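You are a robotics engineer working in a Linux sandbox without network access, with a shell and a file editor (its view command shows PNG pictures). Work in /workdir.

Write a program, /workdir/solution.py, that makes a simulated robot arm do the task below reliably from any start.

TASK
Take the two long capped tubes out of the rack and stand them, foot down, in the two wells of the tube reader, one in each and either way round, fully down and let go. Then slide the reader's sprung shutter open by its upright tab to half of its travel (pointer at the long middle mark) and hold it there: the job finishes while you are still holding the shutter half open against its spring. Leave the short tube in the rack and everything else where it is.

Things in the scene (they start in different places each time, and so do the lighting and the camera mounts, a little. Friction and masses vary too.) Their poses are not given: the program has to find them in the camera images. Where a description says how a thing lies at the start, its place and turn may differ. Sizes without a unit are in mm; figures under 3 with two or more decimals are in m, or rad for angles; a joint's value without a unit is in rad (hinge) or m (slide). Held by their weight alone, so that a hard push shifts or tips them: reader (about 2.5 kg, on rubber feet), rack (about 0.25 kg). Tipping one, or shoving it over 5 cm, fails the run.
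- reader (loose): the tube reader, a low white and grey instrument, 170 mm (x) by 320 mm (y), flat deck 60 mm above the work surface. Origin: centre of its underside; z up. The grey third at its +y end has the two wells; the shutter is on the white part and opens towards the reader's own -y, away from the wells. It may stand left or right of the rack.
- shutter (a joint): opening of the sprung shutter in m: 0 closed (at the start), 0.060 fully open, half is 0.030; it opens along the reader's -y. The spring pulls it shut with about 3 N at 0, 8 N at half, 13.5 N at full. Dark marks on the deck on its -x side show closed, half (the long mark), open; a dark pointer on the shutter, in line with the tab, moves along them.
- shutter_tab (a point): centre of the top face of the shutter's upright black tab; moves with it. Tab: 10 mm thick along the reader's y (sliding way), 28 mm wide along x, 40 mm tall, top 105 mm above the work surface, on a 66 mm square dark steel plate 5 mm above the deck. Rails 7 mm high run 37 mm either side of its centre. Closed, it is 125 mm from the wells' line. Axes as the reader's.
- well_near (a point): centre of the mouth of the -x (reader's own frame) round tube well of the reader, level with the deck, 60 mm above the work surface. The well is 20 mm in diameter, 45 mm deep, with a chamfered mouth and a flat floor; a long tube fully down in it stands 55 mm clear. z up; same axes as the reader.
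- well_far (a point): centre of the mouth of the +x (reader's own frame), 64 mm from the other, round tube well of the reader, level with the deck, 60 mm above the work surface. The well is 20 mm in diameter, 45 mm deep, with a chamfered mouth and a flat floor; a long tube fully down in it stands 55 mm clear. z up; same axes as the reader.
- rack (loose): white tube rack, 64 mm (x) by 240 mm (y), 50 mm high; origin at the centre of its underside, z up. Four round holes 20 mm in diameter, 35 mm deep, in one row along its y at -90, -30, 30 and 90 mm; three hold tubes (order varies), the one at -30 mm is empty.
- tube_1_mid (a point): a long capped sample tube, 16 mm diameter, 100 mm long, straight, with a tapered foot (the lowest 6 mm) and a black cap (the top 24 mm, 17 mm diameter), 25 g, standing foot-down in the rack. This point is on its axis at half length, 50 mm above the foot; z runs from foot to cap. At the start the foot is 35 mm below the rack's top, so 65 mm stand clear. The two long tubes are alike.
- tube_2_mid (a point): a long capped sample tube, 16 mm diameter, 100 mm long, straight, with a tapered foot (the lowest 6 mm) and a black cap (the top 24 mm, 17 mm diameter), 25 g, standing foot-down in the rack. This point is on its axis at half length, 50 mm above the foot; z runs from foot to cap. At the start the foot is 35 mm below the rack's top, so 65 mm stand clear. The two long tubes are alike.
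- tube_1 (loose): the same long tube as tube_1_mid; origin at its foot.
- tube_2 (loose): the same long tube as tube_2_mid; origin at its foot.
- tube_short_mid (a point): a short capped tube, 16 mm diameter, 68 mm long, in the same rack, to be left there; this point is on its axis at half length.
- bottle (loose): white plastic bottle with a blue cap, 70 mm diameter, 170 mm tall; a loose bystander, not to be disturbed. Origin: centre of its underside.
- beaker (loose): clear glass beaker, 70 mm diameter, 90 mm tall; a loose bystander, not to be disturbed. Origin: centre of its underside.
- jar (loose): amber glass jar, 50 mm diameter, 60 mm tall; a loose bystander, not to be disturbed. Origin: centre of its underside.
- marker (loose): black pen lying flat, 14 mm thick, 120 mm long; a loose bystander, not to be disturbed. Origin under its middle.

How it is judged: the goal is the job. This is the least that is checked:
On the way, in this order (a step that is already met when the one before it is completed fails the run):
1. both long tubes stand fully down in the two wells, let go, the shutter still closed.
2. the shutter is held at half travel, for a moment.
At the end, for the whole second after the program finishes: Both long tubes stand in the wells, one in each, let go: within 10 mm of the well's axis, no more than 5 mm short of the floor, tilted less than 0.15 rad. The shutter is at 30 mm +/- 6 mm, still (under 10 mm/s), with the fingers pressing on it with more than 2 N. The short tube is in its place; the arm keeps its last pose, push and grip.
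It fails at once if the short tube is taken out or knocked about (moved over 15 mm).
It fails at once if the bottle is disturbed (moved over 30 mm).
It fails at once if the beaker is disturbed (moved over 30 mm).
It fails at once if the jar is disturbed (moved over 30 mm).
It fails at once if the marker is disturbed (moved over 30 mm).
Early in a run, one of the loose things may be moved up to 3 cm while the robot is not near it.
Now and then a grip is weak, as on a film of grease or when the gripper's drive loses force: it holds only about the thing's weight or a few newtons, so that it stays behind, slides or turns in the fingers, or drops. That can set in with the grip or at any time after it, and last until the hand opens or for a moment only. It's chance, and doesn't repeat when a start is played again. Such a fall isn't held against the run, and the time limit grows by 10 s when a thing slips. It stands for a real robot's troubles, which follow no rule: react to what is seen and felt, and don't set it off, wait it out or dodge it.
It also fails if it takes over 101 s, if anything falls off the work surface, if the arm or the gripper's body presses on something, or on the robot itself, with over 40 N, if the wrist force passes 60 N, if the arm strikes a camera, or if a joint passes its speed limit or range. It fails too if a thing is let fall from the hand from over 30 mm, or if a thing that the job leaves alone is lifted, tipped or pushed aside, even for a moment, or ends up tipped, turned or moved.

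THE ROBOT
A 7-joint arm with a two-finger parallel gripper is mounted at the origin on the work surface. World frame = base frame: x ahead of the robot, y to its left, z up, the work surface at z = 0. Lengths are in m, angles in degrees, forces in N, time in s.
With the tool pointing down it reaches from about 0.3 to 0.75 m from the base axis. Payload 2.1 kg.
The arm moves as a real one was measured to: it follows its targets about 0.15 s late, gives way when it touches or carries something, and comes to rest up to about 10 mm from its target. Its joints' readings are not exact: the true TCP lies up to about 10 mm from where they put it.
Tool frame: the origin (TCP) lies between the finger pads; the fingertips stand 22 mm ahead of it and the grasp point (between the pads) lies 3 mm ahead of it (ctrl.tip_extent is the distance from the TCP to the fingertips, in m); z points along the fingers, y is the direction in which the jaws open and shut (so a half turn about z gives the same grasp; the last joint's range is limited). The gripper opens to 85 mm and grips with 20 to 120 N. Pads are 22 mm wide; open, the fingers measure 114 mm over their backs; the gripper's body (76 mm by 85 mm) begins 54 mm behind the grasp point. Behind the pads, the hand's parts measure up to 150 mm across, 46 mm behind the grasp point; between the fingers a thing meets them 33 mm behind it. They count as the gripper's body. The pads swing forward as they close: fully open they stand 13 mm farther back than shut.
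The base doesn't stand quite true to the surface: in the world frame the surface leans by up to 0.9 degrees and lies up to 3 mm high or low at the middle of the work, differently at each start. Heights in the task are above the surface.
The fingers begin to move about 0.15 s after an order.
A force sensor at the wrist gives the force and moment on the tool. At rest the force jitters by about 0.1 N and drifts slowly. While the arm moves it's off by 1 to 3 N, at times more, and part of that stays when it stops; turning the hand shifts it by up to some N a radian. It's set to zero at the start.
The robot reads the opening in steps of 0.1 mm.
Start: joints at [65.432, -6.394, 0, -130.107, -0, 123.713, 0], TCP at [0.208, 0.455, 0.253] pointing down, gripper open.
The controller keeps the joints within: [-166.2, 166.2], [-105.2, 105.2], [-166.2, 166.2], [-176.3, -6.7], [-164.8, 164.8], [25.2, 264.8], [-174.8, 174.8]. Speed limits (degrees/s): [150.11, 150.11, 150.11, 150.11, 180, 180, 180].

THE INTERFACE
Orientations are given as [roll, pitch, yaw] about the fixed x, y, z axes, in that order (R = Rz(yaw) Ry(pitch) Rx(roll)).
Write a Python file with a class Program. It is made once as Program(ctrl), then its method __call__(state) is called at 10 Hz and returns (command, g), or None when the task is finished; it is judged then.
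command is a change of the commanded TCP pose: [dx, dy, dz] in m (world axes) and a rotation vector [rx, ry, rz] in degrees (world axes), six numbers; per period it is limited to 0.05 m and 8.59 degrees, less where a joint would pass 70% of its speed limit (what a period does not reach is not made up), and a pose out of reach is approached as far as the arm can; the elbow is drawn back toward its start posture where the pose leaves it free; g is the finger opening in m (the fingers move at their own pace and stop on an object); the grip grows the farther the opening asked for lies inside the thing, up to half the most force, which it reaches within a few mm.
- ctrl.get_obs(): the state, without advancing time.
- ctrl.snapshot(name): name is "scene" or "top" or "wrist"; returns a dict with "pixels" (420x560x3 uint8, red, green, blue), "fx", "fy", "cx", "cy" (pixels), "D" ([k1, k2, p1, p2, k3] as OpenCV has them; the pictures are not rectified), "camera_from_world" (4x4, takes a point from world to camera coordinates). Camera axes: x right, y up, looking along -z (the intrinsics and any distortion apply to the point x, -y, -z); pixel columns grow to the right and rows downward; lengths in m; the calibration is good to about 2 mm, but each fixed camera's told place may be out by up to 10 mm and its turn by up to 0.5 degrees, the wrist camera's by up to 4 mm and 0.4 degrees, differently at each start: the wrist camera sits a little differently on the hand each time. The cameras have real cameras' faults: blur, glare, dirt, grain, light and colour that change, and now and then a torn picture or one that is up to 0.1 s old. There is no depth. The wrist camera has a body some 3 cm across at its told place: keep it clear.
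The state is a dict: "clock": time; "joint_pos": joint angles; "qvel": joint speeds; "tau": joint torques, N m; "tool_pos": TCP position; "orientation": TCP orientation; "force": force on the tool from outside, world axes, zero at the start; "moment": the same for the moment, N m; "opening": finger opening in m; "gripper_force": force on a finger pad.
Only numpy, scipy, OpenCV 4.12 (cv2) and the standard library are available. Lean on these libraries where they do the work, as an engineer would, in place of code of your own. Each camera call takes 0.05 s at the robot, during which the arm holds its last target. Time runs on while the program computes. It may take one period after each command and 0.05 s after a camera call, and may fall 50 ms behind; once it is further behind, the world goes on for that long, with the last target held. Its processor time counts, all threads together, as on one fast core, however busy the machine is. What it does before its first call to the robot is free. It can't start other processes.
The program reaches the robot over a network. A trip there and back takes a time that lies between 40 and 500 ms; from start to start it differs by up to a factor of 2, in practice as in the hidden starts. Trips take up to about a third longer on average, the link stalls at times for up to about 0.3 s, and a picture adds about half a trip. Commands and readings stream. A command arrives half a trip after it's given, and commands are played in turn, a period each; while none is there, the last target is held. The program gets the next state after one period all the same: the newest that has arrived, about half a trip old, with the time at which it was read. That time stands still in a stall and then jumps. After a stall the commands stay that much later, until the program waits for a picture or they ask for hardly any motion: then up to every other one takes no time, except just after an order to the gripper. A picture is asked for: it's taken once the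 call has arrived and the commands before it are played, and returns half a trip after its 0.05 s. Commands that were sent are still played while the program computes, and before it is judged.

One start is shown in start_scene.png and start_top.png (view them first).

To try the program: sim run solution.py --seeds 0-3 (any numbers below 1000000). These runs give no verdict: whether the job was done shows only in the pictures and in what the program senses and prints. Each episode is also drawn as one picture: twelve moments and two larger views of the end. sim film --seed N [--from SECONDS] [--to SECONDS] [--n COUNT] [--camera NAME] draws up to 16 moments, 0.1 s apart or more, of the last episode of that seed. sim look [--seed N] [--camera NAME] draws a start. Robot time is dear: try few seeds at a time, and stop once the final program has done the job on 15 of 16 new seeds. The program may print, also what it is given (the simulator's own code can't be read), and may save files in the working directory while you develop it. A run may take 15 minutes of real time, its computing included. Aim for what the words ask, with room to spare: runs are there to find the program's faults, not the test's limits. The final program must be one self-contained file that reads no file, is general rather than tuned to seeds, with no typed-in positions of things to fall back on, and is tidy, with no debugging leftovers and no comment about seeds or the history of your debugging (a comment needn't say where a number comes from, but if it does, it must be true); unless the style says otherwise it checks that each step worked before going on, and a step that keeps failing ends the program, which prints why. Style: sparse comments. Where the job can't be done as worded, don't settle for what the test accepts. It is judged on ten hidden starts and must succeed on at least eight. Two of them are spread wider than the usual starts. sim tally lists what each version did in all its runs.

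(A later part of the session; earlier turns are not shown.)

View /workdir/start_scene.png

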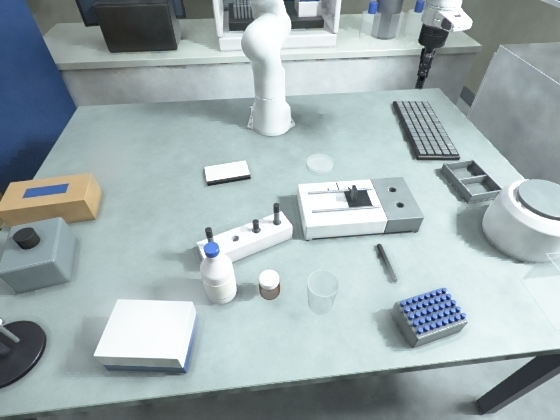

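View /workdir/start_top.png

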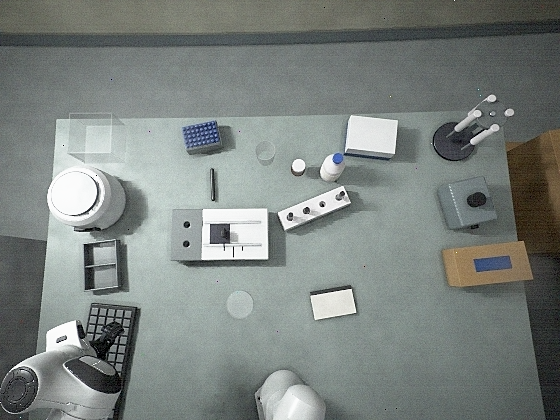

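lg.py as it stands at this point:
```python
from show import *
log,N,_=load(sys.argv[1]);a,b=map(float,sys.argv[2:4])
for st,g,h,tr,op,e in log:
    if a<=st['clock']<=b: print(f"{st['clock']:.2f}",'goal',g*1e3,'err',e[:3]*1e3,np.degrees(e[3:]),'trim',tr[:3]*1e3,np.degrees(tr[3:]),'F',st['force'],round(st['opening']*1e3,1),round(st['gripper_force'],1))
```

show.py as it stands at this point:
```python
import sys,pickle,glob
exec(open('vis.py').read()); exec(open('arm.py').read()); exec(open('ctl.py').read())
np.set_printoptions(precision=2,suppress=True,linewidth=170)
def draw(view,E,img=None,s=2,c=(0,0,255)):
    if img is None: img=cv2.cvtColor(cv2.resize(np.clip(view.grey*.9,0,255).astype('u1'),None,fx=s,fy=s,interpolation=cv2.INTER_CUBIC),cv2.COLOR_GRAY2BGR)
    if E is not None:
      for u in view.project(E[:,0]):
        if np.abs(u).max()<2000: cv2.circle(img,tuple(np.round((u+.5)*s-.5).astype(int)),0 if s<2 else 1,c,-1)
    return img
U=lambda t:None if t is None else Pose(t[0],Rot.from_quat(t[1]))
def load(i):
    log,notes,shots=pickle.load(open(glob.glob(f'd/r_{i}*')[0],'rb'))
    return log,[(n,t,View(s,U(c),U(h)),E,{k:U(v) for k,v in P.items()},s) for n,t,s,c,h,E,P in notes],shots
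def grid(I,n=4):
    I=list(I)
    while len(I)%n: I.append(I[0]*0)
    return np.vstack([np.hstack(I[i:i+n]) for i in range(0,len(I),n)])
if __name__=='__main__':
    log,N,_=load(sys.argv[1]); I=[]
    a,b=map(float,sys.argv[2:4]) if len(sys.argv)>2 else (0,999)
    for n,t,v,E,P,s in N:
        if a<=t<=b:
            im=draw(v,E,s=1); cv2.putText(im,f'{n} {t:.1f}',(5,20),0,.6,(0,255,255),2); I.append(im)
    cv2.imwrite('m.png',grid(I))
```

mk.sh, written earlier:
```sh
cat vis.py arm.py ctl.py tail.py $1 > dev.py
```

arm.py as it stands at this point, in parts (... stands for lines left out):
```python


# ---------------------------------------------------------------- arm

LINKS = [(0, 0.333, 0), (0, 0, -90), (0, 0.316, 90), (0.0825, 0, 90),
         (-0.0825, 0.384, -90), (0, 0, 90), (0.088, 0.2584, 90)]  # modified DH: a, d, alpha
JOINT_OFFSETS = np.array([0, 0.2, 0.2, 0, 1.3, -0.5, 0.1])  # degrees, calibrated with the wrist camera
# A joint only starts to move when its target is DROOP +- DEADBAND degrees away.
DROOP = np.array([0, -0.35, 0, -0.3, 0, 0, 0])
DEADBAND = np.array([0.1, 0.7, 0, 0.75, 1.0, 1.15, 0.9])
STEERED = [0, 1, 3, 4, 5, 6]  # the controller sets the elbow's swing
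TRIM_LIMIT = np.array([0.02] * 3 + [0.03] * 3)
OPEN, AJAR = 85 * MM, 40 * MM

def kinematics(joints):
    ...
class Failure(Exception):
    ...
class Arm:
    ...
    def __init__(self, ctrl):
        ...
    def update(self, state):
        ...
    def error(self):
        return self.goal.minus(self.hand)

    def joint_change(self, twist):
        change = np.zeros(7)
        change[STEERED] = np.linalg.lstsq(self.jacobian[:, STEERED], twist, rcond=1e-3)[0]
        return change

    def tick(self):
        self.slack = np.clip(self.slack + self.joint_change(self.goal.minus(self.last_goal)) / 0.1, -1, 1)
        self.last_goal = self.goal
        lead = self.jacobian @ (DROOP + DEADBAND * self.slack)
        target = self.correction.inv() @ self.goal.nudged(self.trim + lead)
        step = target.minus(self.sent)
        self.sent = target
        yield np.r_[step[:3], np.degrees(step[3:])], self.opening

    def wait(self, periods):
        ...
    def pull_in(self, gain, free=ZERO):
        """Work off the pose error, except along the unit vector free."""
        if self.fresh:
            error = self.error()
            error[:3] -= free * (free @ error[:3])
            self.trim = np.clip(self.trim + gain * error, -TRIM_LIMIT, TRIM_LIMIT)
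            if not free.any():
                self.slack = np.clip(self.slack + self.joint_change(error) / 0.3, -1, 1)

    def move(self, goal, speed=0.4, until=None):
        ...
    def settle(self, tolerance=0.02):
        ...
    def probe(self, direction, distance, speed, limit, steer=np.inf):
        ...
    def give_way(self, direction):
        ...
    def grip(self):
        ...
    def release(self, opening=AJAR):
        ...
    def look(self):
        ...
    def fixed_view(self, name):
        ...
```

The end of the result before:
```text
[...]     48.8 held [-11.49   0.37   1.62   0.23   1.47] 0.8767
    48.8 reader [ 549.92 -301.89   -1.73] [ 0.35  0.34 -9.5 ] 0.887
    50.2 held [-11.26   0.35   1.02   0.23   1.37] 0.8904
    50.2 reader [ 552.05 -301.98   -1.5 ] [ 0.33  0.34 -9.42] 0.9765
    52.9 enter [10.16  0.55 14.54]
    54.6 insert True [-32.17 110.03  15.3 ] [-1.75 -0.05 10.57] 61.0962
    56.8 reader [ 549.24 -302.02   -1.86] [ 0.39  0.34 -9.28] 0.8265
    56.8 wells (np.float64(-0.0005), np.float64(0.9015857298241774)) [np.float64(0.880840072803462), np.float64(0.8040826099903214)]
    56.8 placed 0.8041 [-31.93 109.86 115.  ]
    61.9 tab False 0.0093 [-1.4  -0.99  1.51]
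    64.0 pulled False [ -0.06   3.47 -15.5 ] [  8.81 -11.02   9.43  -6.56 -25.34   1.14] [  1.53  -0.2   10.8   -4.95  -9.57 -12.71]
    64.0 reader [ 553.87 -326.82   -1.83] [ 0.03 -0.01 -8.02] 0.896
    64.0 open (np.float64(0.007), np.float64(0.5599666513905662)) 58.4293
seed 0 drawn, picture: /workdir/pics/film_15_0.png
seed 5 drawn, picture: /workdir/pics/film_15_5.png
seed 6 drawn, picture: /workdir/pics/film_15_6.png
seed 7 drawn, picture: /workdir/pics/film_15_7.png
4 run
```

```bash
cd /workdir; python3 lg.py 218962.57 8.5 21.2 | cut -c1-150
```

```text
8.58 goal [ 510.71 -148.22  170.49] err [-4.11  0.32 -6.57] [-0.06  0.2  -0.06] trim [ 3.79 -1.5   5.38] [-0.15 -0.57 -0.05] F [ 0.87 -0.15 -0.34] 40.
8.90 goal [ 510.86 -148.14  165.71] err [ -4.62   0.55 -13.21] [ 0.02  0.4  -0.08] trim [ 3.67 -1.45  5.21] [-0.15 -0.55 -0.05] F [ 0.8  -0.62 -0.02] 
9.00 goal [ 510.94 -148.1   163.14] err [ -4.31   0.54 -15.57] [ 0.02  0.36 -0.08] trim [ 3.6  -1.43  5.12] [-0.15 -0.54 -0.05] F [ 1.05 -0.89  0.9 ] 
9.10 goal [ 510.97 -148.09  157.14] err [ -0.24  -0.6  -17.5 ] [-0.13 -0.15 -0.07] trim [ 3.53 -1.55  5.11] [-0.17 -0.57 -0.06] F [ 0.42 -0.98  0.5 ] 
9.19 goal [ 511.   -148.08  151.14] err [  4.04  -1.78 -16.41] [-0.24 -0.64 -0.07] trim [ 4.32 -1.91  5.12] [-0.22 -0.7  -0.08] F [ 0.66 -1.52 -0.24] 
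9.29 goal [ 511.03 -148.08  145.14] err [  5.11  -2.32 -16.26] [-0.23 -0.76 -0.11] trim [ 5.33 -2.37  5.12] [-0.26 -0.85 -0.1 ] F [ 1.01 -0.8  -0.72] 
9.40 goal [ 511.06 -148.07  139.14] err [  4.4   -2.45 -18.31] [-0.18 -0.71 -0.16] trim [ 6.19 -2.87  5.13] [-0.3  -1.   -0.13] F [ 0.47 -0.78  0.51] 
9.45 goal [ 511.09 -148.07  133.14] err [  4.17  -2.43 -22.37] [-0.16 -0.67 -0.17] trim [ 7.   -3.36  5.13] [-0.33 -1.13 -0.17] F [ 0.83 -0.64  0.62] 
9.58 goal [ 511.13 -148.06  127.14] err [  3.8   -2.14 -21.73] [-0.08 -0.57 -0.17] trim [ 7.73 -3.79  5.14] [-0.35 -1.25 -0.2 ] F [ 0.89 -0.68  0.29] 
9.68 goal [ 511.16 -148.06  121.14] err [  3.27  -1.62 -22.01] [-0.   -0.45 -0.15] trim [ 8.37 -4.12  5.14] [-0.35 -1.34 -0.23] F [ 1.13 -1.04  0.37] 
9.79 goal [ 511.19 -148.05  115.14] err [  2.53  -0.89 -21.39] [ 0.08 -0.33 -0.11] trim [ 8.85 -4.3   5.14] [-0.33 -1.4  -0.25] F [ 0.48 -0.47  0.17] 
9.89 goal [ 511.22 -148.05  110.14] err [  1.8   -0.17 -20.23] [ 0.16 -0.23 -0.08] trim [ 9.19 -4.34  5.14] [-0.3  -1.45 -0.27] F [ 0.12 -0.88  0.02] 
10.00 goal [ 511.22 -148.05  110.14] err [  1.09   0.46 -13.71] [ 0.23 -0.13 -0.05] trim [ 9.39 -4.25  5.14] [-0.25 -1.47 -0.28] F [ 0.66 -0.27 -0.32]
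10.10 goal [ 511.22 -148.05  110.14] err [ 0.57  0.81 -7.81] [ 0.26 -0.06 -0.01] trim [ 9.5  -4.09  5.14] [-0.2  -1.49 -0.28] F [ 1.3  -0.57  0.4 ] 40
10.20 goal [ 511.22 -148.05  110.14] err [ 0.18  0.95 -2.1 ] [ 0.26 -0.01  0.04] trim [ 9.53 -3.9   5.14] [-0.15 -1.49 -0.27] F [ 0.51 -0.45 -0.48] 40
10.30 goal [ 511.22 -148.05  110.14] err [-0.22  0.99  2.31] [0.25 0.03 0.08] trim [ 9.53 -3.9   5.14] [-0.15 -1.49 -0.27] F [ 1.01 -0.99 -0.21] 40.0 
10.38 goal [ 511.22 -148.05  110.14] err [-0.52  0.92  3.6 ] [0.23 0.07 0.1 ] trim [ 9.53 -3.9   5.14] [-0.15 -1.49 -0.27] F [ 0.82 -0.85 -0.24] 40.0 
10.49 goal [ 511.22 -148.05  110.14] err [-0.94  0.71  3.56] [0.2  0.16 0.13] trim [ 9.53 -3.9   5.14] [-0.15 -1.49 -0.27] F [ 0.83 -0.7   0.18] 40.0 
10.60 goal [ 511.22 -148.05  110.14] err [-1.07  0.5   3.55] [0.17 0.19 0.14] trim [ 9.32 -3.8   5.85] [-0.12 -1.45 -0.24] F [ 0.94 -0.61  0.21] 40.0 
10.70 goal [ 511.22 -148.05  110.14] err [-1.1   0.4   3.56] [0.15 0.19 0.13] trim [ 9.1  -3.72  6.57] [-0.09 -1.41 -0.22] F [ 0.97 -0.63  0.19] 40.0 
10.80 goal [ 511.22 -148.05  110.14] err [-1.11  0.37  3.57] [0.13 0.2  0.14] trim [ 8.88 -3.64  7.28] [-0.06 -1.37 -0.19] F [ 0.76 -0.67  0.2 ] 40.0 
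10.88 goal [ 511.22 -148.05  110.14] err [-1.16  0.35  3.52] [0.12 0.2  0.14] trim [ 8.64 -3.57  7.98] [-0.04 -1.33 -0.16] F [ 0.75 -0.63  0.12] 40.0 
11.00 goal [ 511.22 -148.05  110.14] err [-2.21  0.47  1.36] [0.16 0.44 0.13] trim [ 8.64 -3.57  7.98] [-0.04 -1.33 -0.16] F [ 0.99 -0.76 -0.74] 40.0 
11.09 goal [ 511.22 -148.05  110.14] err [-3.72  0.76 -2.07] [0.23 0.81 0.13] trim [ 8.64 -3.57  7.98] [-0.04 -1.33 -0.16] F [ 0.79 -1.3  -0.13] 40.0 
11.17 goal [ 511.22 -148.05  110.14] err [-4.66  1.   -4.42] [0.27 1.06 0.14] trim [ 8.64 -3.57  7.98] [-0.04 -1.33 -0.16] F [ 0.2  -0.53 -0.15] 40.0 
11.30 goal [ 511.22 -148.05  110.14] err [-5.28  1.22 -6.08] [0.3  1.23 0.16] trim [ 7.59 -3.33  6.77] [ 0.02 -1.09 -0.13] F [ 0.5  -0.87  0.04] 40.0 
11.40 goal [ 511.22 -148.05  110.14] err [-5.21  1.23 -6.05] [0.28 1.22 0.16] trim [ 6.55 -3.08  5.56] [ 0.08 -0.84 -0.1 ] F [ 0.42 -0.83 -0.23] 40.0 
11.47 goal [ 511.22 -148.05  110.14] err [-5.19  1.23 -6.04] [0.27 1.22 0.17] trim [ 5.51 -2.84  4.35] [ 0.13 -0.6  -0.06] F [ 0.41 -0.75 -0.38] 40.0 
11.59 goal [ 511.22 -148.05  110.14] err [-3.29  0.7  -5.06] [0.15 0.86 0.18] trim [ 5.51 -2.84  4.35] [ 0.13 -0.6  -0.06] F [ 1.09 -0.53  1.04] 40.0 
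11.69 goal [ 511.22 -148.05  110.14] err [ 2.41 -0.8  -0.23] [-0.11 -0.02  0.19] trim [ 5.51 -2.84  4.35] [ 0.13 -0.6  -0.06] F [ 0.54 -1.51  0.84] 40
11.80 goal [ 511.22 -148.05  110.14] err [ 6.45 -1.99  5.48] [-0.29 -0.7   0.18] trim [ 5.51 -2.84  4.35] [ 0.13 -0.6  -0.06] F [ 0.64 -0.59 -0.27] 40
11.90 goal [ 511.22 -148.05  110.14] err [ 7.55 -2.45  8.04] [-0.36 -0.97  0.13] trim [ 7.02 -3.33  5.96] [ 0.06 -0.79 -0.04] F [ 1.32 -0.89 -0.42] 40
12.00 goal [ 511.22 -148.05  110.14] err [ 7.61 -2.6   8.27] [-0.37 -1.    0.11] trim [ 8.54 -3.85  7.61] [-0.01 -0.99 -0.02] F [ 1.19 -0.77 -0.05] 40
12.10 goal [ 511.22 -148.05  110.14] err [ 7.59 -2.69  8.28] [-0.38 -1.    0.09] trim [10.06 -4.39  9.27] [-0.09 -1.19  0.  ] F [ 0.95 -0.73 -0.34] 40
12.20 goal [ 511.22 -148.05  110.14] err [ 3.57 -1.79  5.27] [-0.26 -0.56 -0.02] trim [10.06 -4.39  9.27] [-0.09 -1.19  0.  ] F [-0.51 -0.91 -1.09] 40
12.30 goal [ 511.22 -148.05  110.14] err [-9.31  1.38 -5.81] [ 0.16  0.96 -0.27] trim [10.06 -4.39  9.27] [-0.09 -1.19  0.  ] F [ 1.22 -0.54 -0.18] 40
12.39 goal [ 511.22 -148.05  110.14] err [-17.04   3.46 -14.83] [ 0.47  2.06 -0.46] trim [10.06 -4.39  9.27] [-0.09 -1.19  0.  ] F [ 0.95 -0.46  0.49]
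12.48 goal [ 511.22 -148.05  110.14] err [-18.55   3.99 -18.09] [ 0.56  2.39 -0.53] trim [ 6.35 -3.59  5.65] [ 0.02 -0.71 -0.1 ] F [ 1.   -0.43  0.82]
12.60 goal [ 511.22 -148.05  110.14] err [-18.19   4.09 -17.99] [ 0.54  2.34 -0.54] trim [ 6.35 -3.59  5.65] [ 0.02 -0.71 -0.1 ] F [ 1.24 -0.39  0.1 ]
12.70 goal [ 511.22 -148.05  110.14] err [-18.01   4.27 -17.93] [ 0.55  2.32 -0.54] trim [ 6.35 -3.59  5.65] [ 0.02 -0.71 -0.1 ] F [ 1.07 -0.65 -0.07]
12.80 goal [ 511.22 -148.05  110.14] err [-11.62   3.03 -13.45] [ 0.28  1.38 -0.49] trim [ 6.35 -3.59  5.65] [ 0.02 -0.71 -0.1 ] F [ 1.81 -0.52  2.31]
12.88 goal [ 511.22 -148.05  110.14] err [ 0.72  0.66 -2.75] [-0.17 -0.17 -0.32] trim [ 6.35 -3.59  5.65] [ 0.02 -0.71 -0.1 ] F [-0.71 -0.15 -0.66] 40
13.00 goal [ 511.22 -148.05  110.14] err [ 8.46 -0.72  5.48] [-0.46 -1.22 -0.2 ] trim [ 6.35 -3.59  5.65] [ 0.02 -0.71 -0.1 ] F [ 0.37 -0.89 -1.14] 24
13.10 goal [ 511.22 -148.05  110.14] err [ 8.01 -0.6   5.31] [-0.45 -1.18 -0.17] trim [ 6.35 -3.59  5.65] [ 0.02 -0.71 -0.1 ] F [ 1.22 -0.42 -0.39] 15
13.20 goal [ 511.17 -148.06  118.14] err [ 7.45 -0.52 12.93] [-0.44 -1.13 -0.17] trim [ 7.85 -3.69  5.66] [-0.06 -0.94 -0.14] F [ 1.   -0.69  0.06] 15
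13.30 goal [ 511.13 -148.06  126.14] err [ 7.34 -0.78 20.94] [-0.44 -1.13 -0.19] trim [ 9.34 -3.84  5.67] [-0.15 -1.16 -0.18] F [ 0.95 -0.96 -0.33] 15
13.40 goal [ 511.09 -148.07  134.14] err [ 7.2  -1.09 28.94] [-0.45 -1.12 -0.22] trim [10.81 -4.06  5.67] [-0.24 -1.39 -0.22] F [ 0.58 -0.72 -0.13] 15
13.47 goal [ 511.05 -148.08  142.14] err [ 5.73 -0.84 35.8 ] [-0.41 -0.96 -0.22] trim [12.   -4.22  5.68] [-0.32 -1.58 -0.27] F [-2.1  -0.23 -1.84] 15
13.60 goal [ 511.03 -148.08  145.14] err [-8.5   2.47 23.09] [ 0.13  0.99 -0.24] trim [12.   -4.22  5.68] [-0.32 -1.58 -0.27] F [ 0.43 -0.29 -1.93] 15
13.68 goal [ 511.03 -148.08  145.14] err [-16.97   4.12   9.05] [ 0.43  2.21 -0.24] trim [12.   -4.22  5.68] [-0.32 -1.58 -0.27] F [ 2.21 -0.77  0.64]
13.80 goal [ 511.03 -148.08  148.65] err [-20.58   4.5   -1.65] [ 0.55  2.88 -0.2 ] trim [11.78 -4.14  5.58] [-0.32 -1.55 -0.26] F [ 0.72 -1.57  1.22]
13.90 goal [ 511.03 -148.08  157.92] err [-20.14   4.2    1.07] [ 0.54  2.98 -0.15] trim [11.21 -3.94  5.31] [-0.3  -1.48 -0.25] F [ 0.23 -0.74  0.58]
14.00 goal [ 511.03 -148.08  171.01] err [-19.42   4.07  11.77] [ 0.5   2.92 -0.09] trim [10.4  -3.66  4.93] [-0.28 -1.37 -0.23] F [ 0.63 -0.3   0.66]
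14.10 goal [ 511.03 -148.08  186.03] err [-18.88   4.28  26.82] [ 0.48  2.83 -0.03] trim [ 9.48 -3.33  4.49] [-0.26 -1.25 -0.21] F [ 0.67 -0.45  0.01]
14.20 goal [ 511.03 -148.08  201.04] err [-18.65   4.51  40.15] [0.45 2.77 0.  ] trim [ 8.55 -3.01  4.05] [-0.23 -1.13 -0.19] F [ 0.69 -0.58 -1.14] 15
14.30 goal [ 511.03 -148.08  214.14] err [-19.19   4.59  45.59] [0.42 2.76 0.  ] trim [ 7.74 -2.72  3.67] [-0.21 -1.02 -0.17] F [ 0.9  -0.38 -1.08] 15
14.40 goal [ 511.03 -148.08  223.4 ] err [-19.66   4.36  40.9 ] [ 0.38  2.8  -0.03] trim [ 7.17 -2.52  3.4 ] [-0.19 -0.95 -0.16] F [ 1.59 -1.88 -0.85]
14.50 goal [ 511.03 -148.08  226.92] err [-19.04   3.64  27.34] [ 0.31  2.81 -0.08] trim [ 6.96 -2.45  3.29] [-0.19 -0.92 -0.15] F [ 1.3  -0.    0.56]
14.60 goal [ 512.08 -143.68  226.92] err [-16.28   7.09  10.85] [ 0.24  2.78 -0.33] trim [ 6.88 -2.42  3.26] [-0.19 -0.91 -0.15] F [ 0.9  -0.43  0.28]
14.68 goal [ 515.03 -131.24  226.92] err [-11.53  18.89  -0.46] [ 0.22  2.72 -0.92] trim [ 6.67 -2.34  3.16] [-0.18 -0.88 -0.15] F [ 0.65 -0.55  0.66]
14.80 goal [ 519.62 -111.9   226.92] err [ -4.63  37.9  -10.51] [ 0.22  2.59 -1.78] trim [ 6.34 -2.23  3.  ] [-0.17 -0.84 -0.14] F [ 0.78 -0.73  1.07]
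14.89 goal [525.57 -86.83 226.92] err [  2.7   62.05 -12.57] [ 0.2   2.4  -2.85] trim [ 5.91 -2.08  2.8 ] [-0.16 -0.78 -0.13] F [ 0.42 -1.73  0.41] 15
15.00 goal [532.62 -57.16 226.93] err [11.16 85.   -9.73] [ 0.04  1.92 -3.97] trim [ 5.4  -1.9   2.56] [-0.15 -0.71 -0.12] F [ 0.39 -2.18  0.27] 15.0 
15.10 goal [540.48 -24.05 226.93] err [ 20.38 103.91  -4.38] [-0.17  1.29 -4.98] trim [ 4.84 -1.7   2.29] [-0.13 -0.64 -0.11] F [-0.17 -0.96 -0.02] 15
15.20 goal [548.89  11.36 226.93] err [ 25.75 117.76  -2.48] [-0.18  1.05 -5.91] trim [ 4.23 -1.49  2.  ] [-0.11 -0.56 -0.09] F [ 1.08 -2.21 -0.65] 15
15.30 goal [557.57  47.92 226.94] err [ 29.23 126.27  -2.77] [-0.08  1.07 -6.68] trim [ 3.61 -1.27  1.71] [-0.1  -0.48 -0.08] F [ 0.27 -1.51 -0.73] 15
15.39 goal [566.25  84.48 226.94] err [ 33.64 133.18  -3.41] [ 0.03  1.15 -7.34] trim [ 2.98 -1.05  1.41] [-0.08 -0.39 -0.07] F [ 1.76 -2.36  0.42] 15
15.50 goal [574.66 119.89 226.94] err [ 35.27 131.5   -5.16] [ 0.2   1.46 -7.57] trim [ 2.38 -0.84  1.12] [-0.06 -0.31 -0.05] F [ 0.42 -1.27  0.81] 15
15.58 goal [582.52 153.   226.95] err [ 35.01 135.31  -6.01] [ 0.21  1.81 -7.86] trim [ 1.81 -0.64  0.86] [-0.05 -0.24 -0.04] F [ 0.94 -2.53  0.91] 15
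15.69 goal [589.57 182.67 226.95] err [ 34.32 124.98  -2.25] [-0.15  1.59 -7.54] trim [ 1.3  -0.46  0.62] [-0.04 -0.17 -0.03] F [ 1.97 -1.73 -0.94] 15
15.79 goal [595.52 207.74 226.95] err [ 35.14 113.08   1.89] [-0.42  1.01 -7.11] trim [ 0.87 -0.31  0.41] [-0.02 -0.12 -0.02] F [ 2.18 -0.34 -0.85] 15
15.90 goal [600.11 227.07 226.95] err [32.51 94.4   2.86] [-0.54  0.81 -6.3 ] trim [ 0.54 -0.19  0.26] [-0.01 -0.07 -0.01] F [ 1.7  -0.31 -0.78] 15.0 
15.98 goal [603.07 239.51 226.96] err [29.89 80.09  2.22] [-0.59  0.76 -5.59] trim [ 0.33 -0.12  0.16] [-0.01 -0.04 -0.01] F [ 1.08 -0.54  0.07] 15.0 
16.09 goal [604.11 243.92 226.96] err [24.18 53.9   1.48] [-0.62  0.66 -4.25] trim [ 0.26 -0.09  0.12] [-0.01 -0.03 -0.01] F [1.73 0.08 0.21] 15.0 58.
16.20 goal [604.11 243.92 226.96] err [18.06 28.81  1.69] [-0.61  0.52 -2.92] trim [ 0.26 -0.09  0.12] [-0.01 -0.03 -0.01] F [ 0.74 -0.97 -0.82] 15.0 
16.30 goal [604.11 243.92 226.96] err [13.21 11.28  2.5 ] [-0.6   0.34 -1.93] trim [ 0.26 -0.09  0.12] [-0.01 -0.03 -0.01] F [ 1.21 -1.   -0.35] 15.0 
16.39 goal [604.11 243.92 226.96] err [9.56 1.29 3.36] [-0.57  0.16 -1.26] trim [ 0.26 -0.09  0.12] [-0.01 -0.03 -0.01] F [ 0.33 -0.65 -0.12] 15.0 58.
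16.48 goal [604.11 243.92 226.96] err [ 6.47 -1.9   3.95] [-0.48  0.02 -0.78] trim [ 0.26 -0.09  0.12] [-0.01 -0.03 -0.01] F [ 1.38 -0.09 -0.58] 15.0 
16.60 goal [604.11 243.92 226.96] err [3.56 0.38 3.82] [-0.28 -0.03 -0.42] trim [ 0.26 -0.09  0.12] [-0.01 -0.03 -0.01] F [ 0.88 -1.16 -0.22] 15.0 58.
16.70 goal [604.11 243.92 226.96] err [2.36 2.42 3.19] [-0.12  0.02 -0.24] trim [0.73 0.39 0.76] [-0.03 -0.03 -0.05] F [ 0.58 -1.05 -0.13] 15.0 58.5
16.80 goal [605.02 243.83 223.04] err [ 2.95  2.57 -0.94] [ 0.08  0.21 -0.29] trim [0.71 0.38 0.74] [-0.03 -0.03 -0.05] F [ 0.94 -0.97 -0.23] 15.0 58.
17.22 goal [607.29 243.62 213.26] err [  4.69   2.23 -11.19] [ 0.69  0.72 -0.5 ] trim [0.66 0.36 0.69] [-0.03 -0.03 -0.05] F [ 0.88 -1.04 -0.15] 15.0 
17.32 goal [610.24 243.34 200.54] err [  7.61   2.04 -23.93] [ 0.92  1.17 -0.68] trim [0.6  0.32 0.62] [-0.03 -0.03 -0.04] F [ 0.79 -1.1  -0.3 ] 15.0 
17.41 goal [613.18 243.06 187.82] err [  9.75   1.87 -37.17] [ 1.14  1.7  -0.83] trim [0.54 0.29 0.56] [-0.02 -0.02 -0.04] F [ 0.5  -1.31 -0.68] 15.0 
17.52 goal [615.45 242.85 178.03] err [  9.64   1.9  -45.62] [ 1.17  2.13 -0.78] trim [0.49 0.26 0.51] [-0.02 -0.02 -0.04] F [ 0.77 -0.52  0.24] 15.0 
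17.62 goal [616.36 242.76 174.12] err [  9.12   1.77 -40.46] [ 0.84  1.8  -0.37] trim [0.47 0.25 0.49] [-0.02 -0.02 -0.03] F [ 0.99 -0.32  0.56] 15.0 
17.70 goal [616.36 242.76 174.12] err [  7.37   1.74 -28.29] [ 0.51  1.28 -0.1 ] trim [0.47 0.25 0.49] [-0.02 -0.02 -0.03] F [-0.46 -1.01  0.1 ] 15.0 
17.82 goal [616.36 242.76 174.12] err [  3.6    2.13 -10.78] [0.16 0.65 0.17] trim [0.47 0.25 0.49] [-0.02 -0.02 -0.03] F [ 1.16 -1.49 -0.88] 15.0 58.
17.92 goal [616.36 242.76 174.12] err [ 0.35  2.18 -0.86] [-0.08  0.32  0.33] trim [0.47 0.25 0.49] [-0.02 -0.02 -0.03] F [ 1.49 -0.57 -1.27] 15.0 58.
18.01 goal [616.36 242.76 174.12] err [-1.59  1.5   1.95] [-0.22  0.23  0.39] trim [0.47 0.25 0.49] [-0.02 -0.02 -0.03] F [ 1.07 -1.05 -0.96] 15.0 58.
18.10 goal [616.36 242.76 174.12] err [-2.83  0.09  0.57] [-0.35  0.4   0.41] trim [0.47 0.25 0.49] [-0.02 -0.02 -0.03] F [ 0.76 -1.2  -0.08] 15.0 58.
18.22 goal [616.41 242.89 171.4 ] err [-3.54 -1.38 -3.49] [-0.46  0.46  0.4 ] trim [0.46 0.25 0.48] [-0.02 -0.02 -0.03] F [ 0.61 -1.32 -0.14] 15.0 58.
18.63 goal [616.46 243.03 168.68] err [-3.55 -0.88 -5.82] [-0.43  0.36  0.43] trim [0.45 0.24 0.47] [-0.02 -0.02 -0.03] F [ 0.87 -1.26 -0.31] 15.0 58.
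18.73 goal [616.46 243.03 168.68] err [-3.53 -0.94 -5.82] [-0.43  0.36  0.42] trim [0.45 0.24 0.47] [-0.02 -0.02 -0.03] F [ 0.75 -1.13 -0.18] 15.0 58.
18.83 goal [616.46 243.03 168.68] err [-0.98  0.59 -2.21] [-0.16 -0.01  0.43] trim [0.45 0.24 0.47] [-0.02 -0.02 -0.03] F [1.   0.24 1.  ] 15.0 58.5
18.93 goal [616.46 243.03 168.68] err [4.34 3.6  6.47] [ 0.4  -0.86  0.44] trim [0.45 0.24 0.47] [-0.02 -0.02 -0.03] F [ 0.78 -0.7  -1.5 ] 15.0 58.5
19.02 goal [616.46 243.03 168.68] err [ 5.95  4.85 11.2 ] [ 0.72 -1.16  0.45] trim [0.45 0.24 0.47] [-0.02 -0.02 -0.03] F [ 0.64 -1.38 -1.16] 15.0 58.
19.12 goal [616.46 243.03 168.68] err [ 5.68  4.95 11.72] [ 0.83 -1.09  0.43] trim [1.58 1.23 2.81] [ 0.15 -0.24  0.05] F [ 1.06 -1.19  0.28] 15.0 58.
19.23 goal [616.46 243.03 168.68] err [ 5.46  4.82 11.72] [ 0.89 -1.01  0.41] trim [2.68 2.2  5.16] [ 0.33 -0.44  0.14] F [ 0.87 -0.72 -0.09] 15.0 58.
19.32 goal [616.46 243.03 168.68] err [ 5.42  4.81 11.75] [ 0.95 -0.98  0.39] trim [3.76 3.16 7.51] [ 0.52 -0.63  0.21] F [ 0.68 -1.01 -0.46] 15.0 58.
19.43 goal [616.46 243.03 168.68] err [-1.68  1.27  4.66] [0.45 0.25 0.31] trim [3.76 3.16 7.51] [ 0.52 -0.63  0.21] F [ 0.14 -0.97 -2.61] 15.0 58.4
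19.52 goal [616.46 243.03 168.68] err [-11.    -4.4  -11.23] [-0.47  1.87  0.2 ] trim [3.76 3.16 7.51] [ 0.52 -0.63  0.21] F [ 1.44 -1.35  0.8 ] 15.0 
19.62 goal [616.46 243.03 168.68] err [-14.65  -8.   -23.05] [-1.16  2.81  0.12] trim [3.76 3.16 7.51] [ 0.52 -0.63  0.21] F [ 1.1  -0.39  1.46] 15.0 
19.71 goal [616.46 243.03 168.68] err [-14.76  -9.04 -25.42] [-1.35  2.95  0.05] trim [0.81 1.35 2.42] [ 0.25 -0.04  0.22] F [ 0.68 -1.07  1.05] 15.0 
19.82 goal [616.46 243.03 168.68] err [-13.83  -8.91 -24.33] [-1.35  2.81 -0.01] trim [-1.96 -0.43 -2.44] [-0.02  0.52  0.22] F [ 0.67 -1.22 -0.37] 15
19.93 goal [616.46 243.03 168.68] err [-13.5   -8.55 -23.78] [-1.33  2.74 -0.02] trim [-4.66 -2.14 -7.2 ] [-0.29  1.07  0.22] F [ 1.54 -0.57  0.74] 15
20.03 goal [616.46 243.03 168.68] err [ -4.59  -3.54 -12.97] [-0.61  1.1  -0.09] trim [-4.66 -2.14 -7.2 ] [-0.29  1.07  0.22] F [ 0.78 -1.03  2.28] 15
20.13 goal [616.46 243.03 168.68] err [ 9.46  4.92 11.02] [ 0.58 -1.58 -0.23] trim [-4.66 -2.14 -7.2 ] [-0.29  1.07  0.22] F [ 0.91 -2.51 -2.29] 15.0 
20.23 goal [616.46 243.03 168.68] err [ 9.68  7.2  15.12] [ 0.82 -1.83 -0.27] trim [-2.72 -0.7  -4.17] [-0.13  0.7   0.17] F [2.06 0.06 7.31] 15.0 59.
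20.33 goal [616.46 243.03 168.68] err [ 9.73  7.1  15.17] [ 0.88 -1.81 -0.31] trim [-0.77  0.72 -1.14] [0.05 0.34 0.1 ] F [ 1.66 -0.74  7.69] 15.0 59.
20.43 goal [616.46 243.03 168.68] err [ 9.79  6.98 15.22] [ 0.94 -1.79 -0.35] trim [1.18 2.12 1.9 ] [ 0.24 -0.02  0.03] F [ 1.74 -0.95  8.3 ] 15.0 59.
20.53 goal [616.46 243.03 168.68] err [ 6.6   5.28 11.38] [ 0.79 -1.31 -0.4 ] trim [1.18 2.12 1.9 ] [ 0.24 -0.02  0.03] F [-0.34 -1.96 -2.84] 15.0 58.
20.63 goal [616.46 243.03 168.68] err [-3.4  -0.35 -2.99] [ 0.11  0.32 -0.35] trim [1.18 2.12 1.9 ] [ 0.24 -0.02  0.03] F [ 1.62 -1.89 -0.4 ] 15.0 58.
20.73 goal [616.46 243.03 168.68] err [ -8.85  -5.87 -15.64] [-0.68  1.44 -0.04] trim [1.18 2.12 1.9 ] [ 0.24 -0.02  0.03] F [ 0.48 -0.76  0.57] 15.0 
20.83 goal [616.46 243.03 168.68] err [ -9.21  -8.29 -19.3 ] [-1.03  1.66  0.13] trim [-0.66  0.46 -1.96] [0.03 0.31 0.06] F [ 0.7  -0.97  1.1 ] 15.0 
20.93 goal [616.46 243.03 168.68] err [ -8.79  -8.21 -18.79] [-1.07  1.57  0.21] trim [-2.42 -1.19 -5.71] [-0.18  0.62  0.1 ] F [ 0.46 -1.07 -0.8 ] 15
21.03 goal [616.42 243.03 165.18] err [ -9.01  -7.31 -22.07] [-1.08  1.54  0.34] trim [-4.16 -2.66 -5.7 ] [-0.4   0.93  0.17] F [ 0.97 -0.85 -0.12] 15
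21.12 goal [616.38 243.04 161.68] err [ -5.57  -4.36 -20.03] [-0.77  0.94  0.45] trim [-5.23 -3.54 -5.68] [-0.55  1.12  0.26] F [2.42 0.2  3.57] 15.0
```

```bash
cd /workdir; cat > fr5.py <<'E'
from show import *
def cmdq(log):
    t=np.array([l[0]['clock'] for l in log]);Q=np.array([l[0]['joint_pos'] for l in log]);C=[]
    for q,l in zip(Q,log):
        T=Pose(l[1],Rot.from_euler('xyz',l[2],degrees=True));c=q.copy()
        for _ in range(4):
            H,J=kinematics(c);c[STEERED]+=np.linalg.solve(J[:,STEERED],T.minus(H))
        C.append(c)
    return t,Q,np.array(C)
for f in sorted(glob.glob('d/c_*'))[:2]:
    log,p=pickle.load(open(f,'rb'));t,Q,C=cmdq(log)
    for i in range(10,len(t)-1):
        if np.allclose(log[i][1],log[i-6][1]) and np.allclose(log[i][2],log[i-6][2]) and not (np.allclose(log[i][1],log[i+1][1]) and np.allclose(log[i][2],log[i+1][2])):
            print('moved',(Q[i]-Q[i-12])[[1,3,4,5,6]],'err',(C[i]-Q[i])[[0,1,3,4,5,6]])
log,p=pickle.load(open(sorted(glob.glob('d/a_*'))[0],'rb'));t,Q,C=cmdq(log)
for i in range(78,260,5): print(log[i][1]*1e3,'q',Q[i]-Q[78],'err',(C[i]-Q[i])[[0,1,3,4,5,6]])
E
python3 fr5.py
```

```text
moved [24.48 26.19 12.54 -7.   -8.4 ] err [-0.49  0.87  1.54  1.1  -1.94 -1.07]
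moved [ 0.7   1.13 -0.   -0.18  7.79] err [-0.2   0.98  1.77  0.17 -2.01  0.58]
moved [ 15.47  21.72   2.55  -7.18 -12.09] err [-0.49  1.33  2.42  0.8  -2.12 -0.95]
moved [-12.43 -31.87  -1.5   20.19   4.59] err [ 0.15 -1.13 -1.41 -1.19  1.61  1.13]
moved [ -1.52  -1.96  -0.12   0.48 -31.9 ] err [-0.08 -1.23 -1.5  -0.96  1.65 -0.77]
moved [ -1.9   -2.42  -0.     0.51 -32.49] err [-0.07 -1.26 -1.51 -1.01  1.78 -0.73]
moved [ 1.33  1.6   0.    0.   36.76] err [ 0.    0.81  1.06 -0.7  -0.19  1.02]
moved [ 0.   -0.28  0.   -0.   31.95] err [-0.13 -0.71 -0.66 -0.65  0.28  0.84]
moved [ -0.     0.09  -0.04  -0.   -17.57] err [-0.1   0.49  0.75 -0.83 -0.09 -0.8 ]
moved [-15.5  -20.03  13.22  15.08 -15.05] err [ 0.02 -0.88 -1.    1.62  1.52 -1.7 ]
moved [ 41.41  62.3  -14.34 -47.37  13.82] err [ 0.24  1.53  2.6  -0.98 -2.29  0.47]
moved [ -6.39 -10.99  16.93   5.11 -16.58] err [-0.3  -1.35 -1.95  1.13  1.51 -1.03]
moved [-19.53 -29.2  -32.09  18.54  36.88] err [-0.08 -1.04 -1.24 -1.27  1.59  1.04]
moved [ 8.68 15.15  0.73 -7.59  7.5 ] err [-0.26  0.99  1.8   1.06 -1.95  0.47]
moved [18.58 27.45  0.38 -9.6   4.16] err [-0.27  1.38  2.55  1.23 -1.97  0.55]
moved [-14.46 -20.88   0.     5.76 -12.02] err [-0.01 -1.39 -1.86  0.16  1.79 -0.99]
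moved [ -0.08 -16.48  -0.01  17.11   8.54] err [ 0.14 -0.24 -0.5  -1.06  1.33  1.1 ]
moved [ -0.    -0.    -0.4    0.12 -34.09] err [-0.    0.   -0.17 -0.74  1.08 -0.84]
moved [ -0.31  -0.71  -0.02   0.   -33.75] err [ 0.02 -1.3  -1.66 -0.87  1.67 -0.75]
moved [-0.08 -0.14  0.   -0.   33.35] err [ 0.02 -1.35 -1.68  0.52  1.77  0.63]
moved [-2.03 -2.69  0.    0.61 34.41] err [ 0.16 -1.36 -1.71  0.31  2.01  0.73]
moved [  0.98   1.25  -0.     0.   -19.97] err [-0.03  0.75  0.97 -0.48 -0.02 -0.92]
moved [-16.78 -22.92 -13.43  17.94  14.65] err [ 0.07 -1.16 -1.26 -1.32  1.64  1.45]
moved [ 46.73  73.03  14.7  -54.   -14.04] err [-0.63  4.87  8.27  1.59 -5.18 -0.62]
moved [-33.71 -53.17  16.73  32.82 -19.99] err [-0.13 -0.06  0.04  1.37  0.44 -1.42]
moved [ 26.79  39.31 -32.31 -29.84  32.1 ] err [ 0.13  2.22  3.82 -0.16 -3.32 -0.27]
[ 550. -140.  220.] q [0. 0. 0. 0. 0. 0. 0.] err [-0.26  0.7   0.73  1.24  0.38 -1.43]
[ 551. -140.  220.] q [-1.81  0.01  1.85  0.1   0.    0.    0.  ] err [-0.22  0.81  0.84  0.99  0.33 -1.23]
[ 552. -140.  220.] q [-3.17  0.11  3.24  0.26  0.   -0.   -0.  ] err [-0.2   0.84  0.88  0.79  0.28 -1.07]
[ 553. -140.  220.] q [-4.26  0.24  4.36  0.44 -0.   -0.    0.  ] err [-0.19  0.85  0.91  0.64  0.23 -0.94]
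[ 554. -140.  220.] q [-5.2   0.38  5.34  0.63  0.   -0.   -0.  ] err [-0.17  0.85  0.93  0.5   0.18 -0.81]
[ 555. -140.  220.] q [-5.96  0.52  6.13  0.82  0.   -0.    0.  ] err [-0.16  0.85  0.96  0.39  0.13 -0.71]
[ 556. -140.  220.] q [-6.6   0.67  6.8   1.01  0.   -0.   -0.  ] err [-0.15  0.85  0.97  0.29  0.07 -0.62]
[ 555. -140.  220.] q [-7.14  0.76  7.33  1.09 -0.   -0.   -0.  ] err [-0.15  0.6   0.68  0.19  0.13 -0.57]
[ 554. -140.  220.] q [-7.59  0.76  7.76  1.09 -0.    0.   -0.  ] err [-0.14  0.44  0.47  0.1   0.18 -0.54]
[ 553. -140.  220.] q [-7.97  0.76  8.13  1.09  0.    0.    0.  ] err [-0.14  0.28  0.26  0.04  0.24 -0.51]
[ 552. -140.  220.] q [-8.27  0.76  8.41  1.09 -0.   -0.    0.  ] err [-0.14  0.13  0.05 -0.02  0.29 -0.5 ]
[ 551. -140.  220.] q [-8.55  0.76  8.67  1.09 -0.   -0.   -0.  ] err [-0.13 -0.03 -0.16 -0.07  0.34 -0.49]
[ 550. -140.  220.] q [-8.77  0.76  8.86  1.05 -0.   -0.    0.  ] err [-0.13 -0.19 -0.32 -0.1   0.4  -0.49]
[ 550. -139.  220.] q [-8.91  0.76  9.08  1.02  0.   -0.    0.  ] err [-0.1  -0.23 -0.34 -0.14  0.41 -0.37]
[ 550. -138.  220.] q [-9.01  0.76  9.27  1.   -0.   -0.   -0.  ] err [-0.09 -0.27 -0.38 -0.17  0.42 -0.25]
[ 550. -137.  220.] q [-9.07  0.76  9.43  0.98 -0.   -0.   -0.  ] err [-0.08 -0.31 -0.42 -0.19  0.44 -0.14]
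[ 550. -136.  220.] q [-9.1   0.76  9.55  0.97  0.   -0.    0.  ] err [-0.07 -0.35 -0.45 -0.21  0.45 -0.02]
[ 550. -135.  220.] q [-9.12  0.76  9.66  0.95  0.   -0.    0.  ] err [-0.06 -0.39 -0.49 -0.23  0.46  0.09]
[ 550. -134.  220.] q [-9.13  0.76  9.75  0.94 -0.   -0.    0.  ] err [-0.04 -0.42 -0.52 -0.24  0.47  0.19]
[ 550. -135.  220.] q [-9.18  0.76  9.8   0.93 -0.   -0.    0.  ] err [-0.14 -0.39 -0.46 -0.25  0.46  0.1 ]
[ 550. -136.  220.] q [-9.28  0.76  9.8   0.93 -0.   -0.   -0.  ] err [-0.14 -0.35 -0.41 -0.25  0.45  0.  ]
[ 550. -137.  220.] q [-9.37  0.76  9.8   0.93 -0.    0.   -0.  ] err [-0.14 -0.31 -0.36 -0.25  0.44 -0.1 ]
[ 550. -138.  220.] q [-9.47  0.76  9.8   0.93 -0.   -0.   -0.  ] err [-0.15 -0.27 -0.31 -0.24  0.42 -0.2 ]
[ 550. -139.  220.] q [-9.56  0.76  9.8   0.93 -0.   -0.   -0.  ] err [-0.15 -0.23 -0.26 -0.24  0.41 -0.29]
[ 550. -140.  220.] q [-9.65  0.76  9.8   0.93  0.    0.   -0.  ] err [-0.16 -0.19 -0.2  -0.24  0.4  -0.39]
[ 550. -140.  221.] q [-9.7   0.76  9.8   0.93  0.   -0.   -0.  ] err [-0.11 -0.26 -0.14 -0.25  0.26 -0.39]
[ 550. -140.  222.] q [-9.7   0.76  9.8   0.93  0.   -0.    0.  ] err [-0.11 -0.33 -0.07 -0.25  0.12 -0.39]
[ 550. -140.  223.] q [-9.7   0.76  9.8   0.94  0.   -0.    0.  ] err [-0.11 -0.4  -0.02 -0.25 -0.01 -0.39]
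[ 550. -140.  224.] q [-9.7   0.76  9.8   1.01 -0.    0.   -0.  ] err [-0.12 -0.47 -0.02 -0.25 -0.15 -0.39]
[ 550. -140.  225.] q [-9.7   0.76  9.81  1.11  0.   -0.    0.  ] err [-0.12 -0.54 -0.05 -0.25 -0.28 -0.39]
[ 550. -140.  226.] q [-9.71  0.76  9.82  1.19 -0.   -0.    0.  ] err [-0.12 -0.61 -0.07 -0.26 -0.42 -0.38]
[ 550. -140.  225.] q [-9.72  0.76  9.83  1.23  0.    0.    0.  ] err [-0.12 -0.54 -0.17 -0.26 -0.28 -0.38]
[ 550. -140.  224.] q [-9.74  0.76  9.84  1.23  0.   -0.   -0.  ] err [-0.12 -0.47 -0.24 -0.26 -0.15 -0.38]
[ 550. -140.  223.] q [-9.74  0.76  9.85  1.23 -0.   -0.    0.  ] err [-0.12 -0.4  -0.31 -0.26 -0.01 -0.38]
[ 550. -140.  222.] q [-9.75  0.76  9.86  1.22 -0.   -0.   -0.  ] err [-0.12 -0.33 -0.36 -0.26  0.12 -0.38]
[ 550. -140.  221.] q [-9.76  0.76  9.86  1.14  0.   -0.    0.  ] err [-0.11 -0.26 -0.35 -0.25  0.26 -0.39]
[ 550. -140.  220.] q [-9.76  0.76  9.87  1.06 -0.   -0.   -0.  ] err [-0.11 -0.19 -0.34 -0.25  0.4  -0.39]
```

```bash
cd /workdir; cat > fr6.py <<'E'
from show import *
Kq=np.array([40,30,50,25,35,25,10.]);Dq=np.array([4,6,5,5,3,2,1.])
S=[]
def add(t,Q,V,C,F):
    for i in range(8,len(t)-3):
        if F[i]>2 or np.abs(V[i-3:i+1][:,[1,3,5]]).max()>7 or np.ptp(np.diff(t[i-5:i+1]))>.08: continue
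        H,J=kinematics(Q[i]);J=np.degrees(J)
        S.append((J,H.up,np.radians(C[i-4:i+1]-Q[i]),np.radians(V[i]),np.radians(V[i+1]-V[i-1])/.2))
def ik(q,T):
    c=q.copy()
    for _ in range(4):
        H,J=kinematics(c);c[STEERED]+=np.linalg.solve(J[:,STEERED],T.minus(H))
    return c
for f in sorted(glob.glob('d/[ac]_*')):
    log,p=pickle.load(open(f,'rb'))
    t,Q,V,F=[np.array([l[0][k] for l in log]) for k in('clock','joint_pos','qvel','force')]
    C=np.array([ik(q,Pose(l[1],Rot.from_euler('xyz',l[2],degrees=True))) for q,l in zip(Q,log)])
    add(t,Q,V,np.r_[C[1:],C[-1:]],np.linalg.norm(F,axis=1))
for n in ('218166.01','218165.49'):
    log,N,_=load(n)
    t,Q,V,F=[np.array([l[0][k] for l in log]) for k in('clock','joint_pos','qvel','force')]
    C=np.array([ik(q+JOINT_OFFSETS,kinematics(q+JOINT_OFFSETS)[0].nudged(l[5]).nudged(l[3]))-JOINT_OFFSETS for q,l in zip(Q,log)])
    add(t,Q,V,C,np.linalg.norm(F,axis=1))
J,UP,E,V,A=[np.array([s[k] for s in S]) for k in range(5)]
def tau(x):
    Kx,Kr,L,dl,lag=x[:5]
    Jf=J.copy();Jf[:,:3]+=np.cross(J[:,3:].transpose(0,2,1),(-L*UP)[:,None]).transpose(0,2,1)
    k=int(4-dl);w=4-dl-k;e=E[:,k]*(1-w)+E[:,k+1]*w-lag*V
    return Kq*e+np.einsum('nij,ni->nj',Jf,np.repeat([Kx,Kr],3)*np.einsum('nij,nj->ni',Jf,e))
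js=[1,3,4,5,6]
def res(x):
    T=tau(x);r=[]
    for n,k in enumerate(js):
        m=np.abs(V[:,k])>np.radians(.25);f=x[5+n];b=x[10+n]
        r+=[(T[m,k]-b-f*np.sign(V[m,k]))/f,np.maximum(np.abs(T[~m,k]-b)-f,0)/f]
    return np.concatenate(r)
o=least_squares(res,[600,15,.15,2.,.1,2,1.5,1,1,.4,0,0,0,0,0],loss='soft_l1',f_scale=.1,x_scale='jac',bounds=([0,0,-.1,.5,0]+[.05]*5+[-2]*5,[5000,200,.4,3.9,.5]+[20]*5+[2]*5))
print(len(S),o.x,o.cost)
T=tau(o.x)
for k in range(7):
    r=[]
    for s in (1,-1):
        m=s*V[:,k]>np.radians(.25); r+=[m.sum(),np.percentile(T[m,k],[15,50,85])]
    print(k+1,*r,'still',np.percentile(T[np.abs(V[:,k])<.002,k],[3,97]))
E
python3 fr6.py
```

```text
1130 [228.64   6.14   0.08   3.56   0.     0.94   0.85   0.99   1.03   1.72  -0.39   0.35   0.07  -0.19   0.98] 44.829269285793806
1 158 [-1.16 -0.13  0.03] 480 [-0.14  0.16  0.57] still [-1.94  1.12]
2 193 [0.39 0.48 0.68] 209 [-1.44 -1.27 -1.2 ] still [-1.27  0.4 ]
3 472 [-0.68 -0.29 -0.06] 245 [-0.3   0.37  1.29] still [-0.38  0.42]
4 155 [0.67 0.88 1.53] 280 [-0.57 -0.45 -0.11] still [-0.42  1.07]
5 138 [0.41 0.82 1.19] 52 [-0.93 -0.77 -0.2 ] still [-0.81  1.14]
6 298 [0.71 0.81 0.92] 17 [-1.03 -0.95 -0.9 ] still [-0.45  0.85]
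7 159 [0.22 0.9  2.73] 322 [-1.22 -0.45 -0.29] still [-0.38  0.19]
```

```bash
cd /workdir; python3 - <<'E'
s=open('arm.py').read()
a=s.index("# A joint only");b=s.index("STEERED =")
s=s[:a]+'''# Impedance and joint friction (N m, kept a little low), fitted to logged motion.
JOINT_STIFFNESS = np.diag([40, 30, 50, 25, 35, 25, 10])
WRIST_STIFFNESS = np.diag([230] * 3 + [6] * 3)
FRICTION = np.array([0.2, 0.72, 0, 0.52, 0.65, 0.72, 0.22])
TORQUE_BIAS = np.array([0, -0.39, 0, 0.22, 0, -0.05, 0])
'''+s[b:]
s=s.replace("""        lead = self.jacobian @ (DROOP + DEADBAND * self.slack)
        target = self.correction.inv() @ self.goal.nudged(self.trim + lead)""","""        target = self.correction.inv() @ self.goal.nudged(self.trim + self.friction_lead())""")
s=s.replace("""    def tick(self):""","""    def friction_lead(self):
        \"\"\"The offset of the target that cancels friction in the joints' directions of travel.\"\"\"
        tool = np.degrees(self.jacobian)
        wrist = tool.copy()
        wrist[:3] += np.cross(tool[3:].T, -0.08 * self.hand.up).T
        stiffness = JOINT_STIFFNESS + wrist.T @ WRIST_STIFFNESS @ wrist
        return tool @ np.linalg.solve(stiffness, TORQUE_BIAS + FRICTION * self.slack)

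    def tick(self):""")
s=s.replace("self.joint_change(error) / 0.3","self.joint_change(error) / 0.6")
open('arm.py','w').write(s)
E
sh mk.sh; sim run dev.py --seeds 0
```

```text
seed 0: ran (50.61 s, 0.13 s of it while the program computed)
  peaks (forces smoothed over 0.04 s; joint_speed as a share of its limit): {'wrist_N': 10.05, 'joint_speed': 0.3}
  printed:
    id 219437.90_64
    2.9 mount [-1.82  1.07  3.15] 0.9651
    2.9 survey 0.6584 [0.55 0.14 0.  ] -16.0 0.8045 [ 0.51 -0.18  0.  ] 0.0
    5.7 rack [ 512.22 -178.04    2.99] [ 0.   -0.3   1.68] 0.9221
    5.7 tubes [0.23 0.05 0.89 0.61]
    6.8 rack [ 512.32 -177.65    3.17] [ 0.04 -0.36  1.69] 0.9026
    6.8 cap 0.8936 [  0.35  29.72 114.98]
    11.4 grip 0.0148 [ 0.46 -0.66  1.28] 58.4428 [-1.94 -0.59 -7.12]
    15.2 held [-1.2  -0.05  9.15  0.07  0.34] 0.9178
    15.2 reader [560.8  144.39   6.94] [ -0.16   0.58 -16.71] 0.9032
    16.5 held [-0.67  0.17  8.48  0.2   0.4 ] 0.9589
    16.5 reader [560.83 144.4    6.24] [ -0.23   0.73 -16.77] 0.8457
    18.2 enter [ 0.03 -0.83 -0.67]
    21.2 insert True [ 33.77 108.75  14.99] [-0.29 -1.29  8.08] 59.1741
    23.7 reader [560.42 144.27   5.45] [ -0.06   0.79 -16.57] 0.8628
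    23.7 wells (np.float64(-0.00025), np.float64(0.9146510130379396)) [np.float64(0.8956207796184704), np.float64(0.4639678640699745)]
    23.7 placed 0.8956 [ 33.4  108.04 115.  ]
    26.2 rack [ 515.01 -177.94    4.89] [ 0.1 -0.4  1.1] 0.9658
    26.2 cap 0.8732 [  0.35  89.79 114.97]
    31.3 grip 0.0148 [ 0.59 -0.5   1.94] 58.4577 [ 2.2  -0.05 -9.23]
    35.1 held [ 2.81 -0.18 10.75 -0.52  0.06] 0.8767
    35.1 reader [560.31 144.85   6.79] [ -0.09   0.87 -16.7 ] 0.903
    36.5 held [ 3.11 -0.12 10.33 -0.29 -0.04] 0.8904
    36.5 reader [563.13 144.89   6.94] [ -0.11   0.86 -16.57] 0.7736
    37.8 enter [0.66 0.2  0.18]
    39.9 insert True [-32.67 110.12  14.4 ] [-0.93 -2.01 11.57] 60.3034
    42.2 reader [560.48 144.25   5.33] [ -0.     0.87 -16.52] 0.8297
    42.2 wells (np.float64(-0.00025), np.float64(0.9305668405353091)) [np.float64(0.8871220590248212), np.float64(0.8217616827237509)]
    42.2 placed 0.8218 [-29.95 109.81 115.04]
    46.7 tab False 0.0089 [ 1.32 -0.02 -0.31]
    49.0 pulled False [ 2.37  7.23 -1.5 ] [-2.35 -9.02 -0.29 -1.66 -1.78 -0.65] [ 0.11 -0.96  1.34  0.5   4.98 -1.9 ]
    49.0 reader [563.3  143.16   3.21] [ -0.15   0.16 -16.23] 0.9366
    49.0 open (np.float64(0.029500000000000002), np.float64(0.7640254200973098)) 60.5484
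seed 0 drawn, picture: /workdir/pics/film_16_0.png
1 run
```

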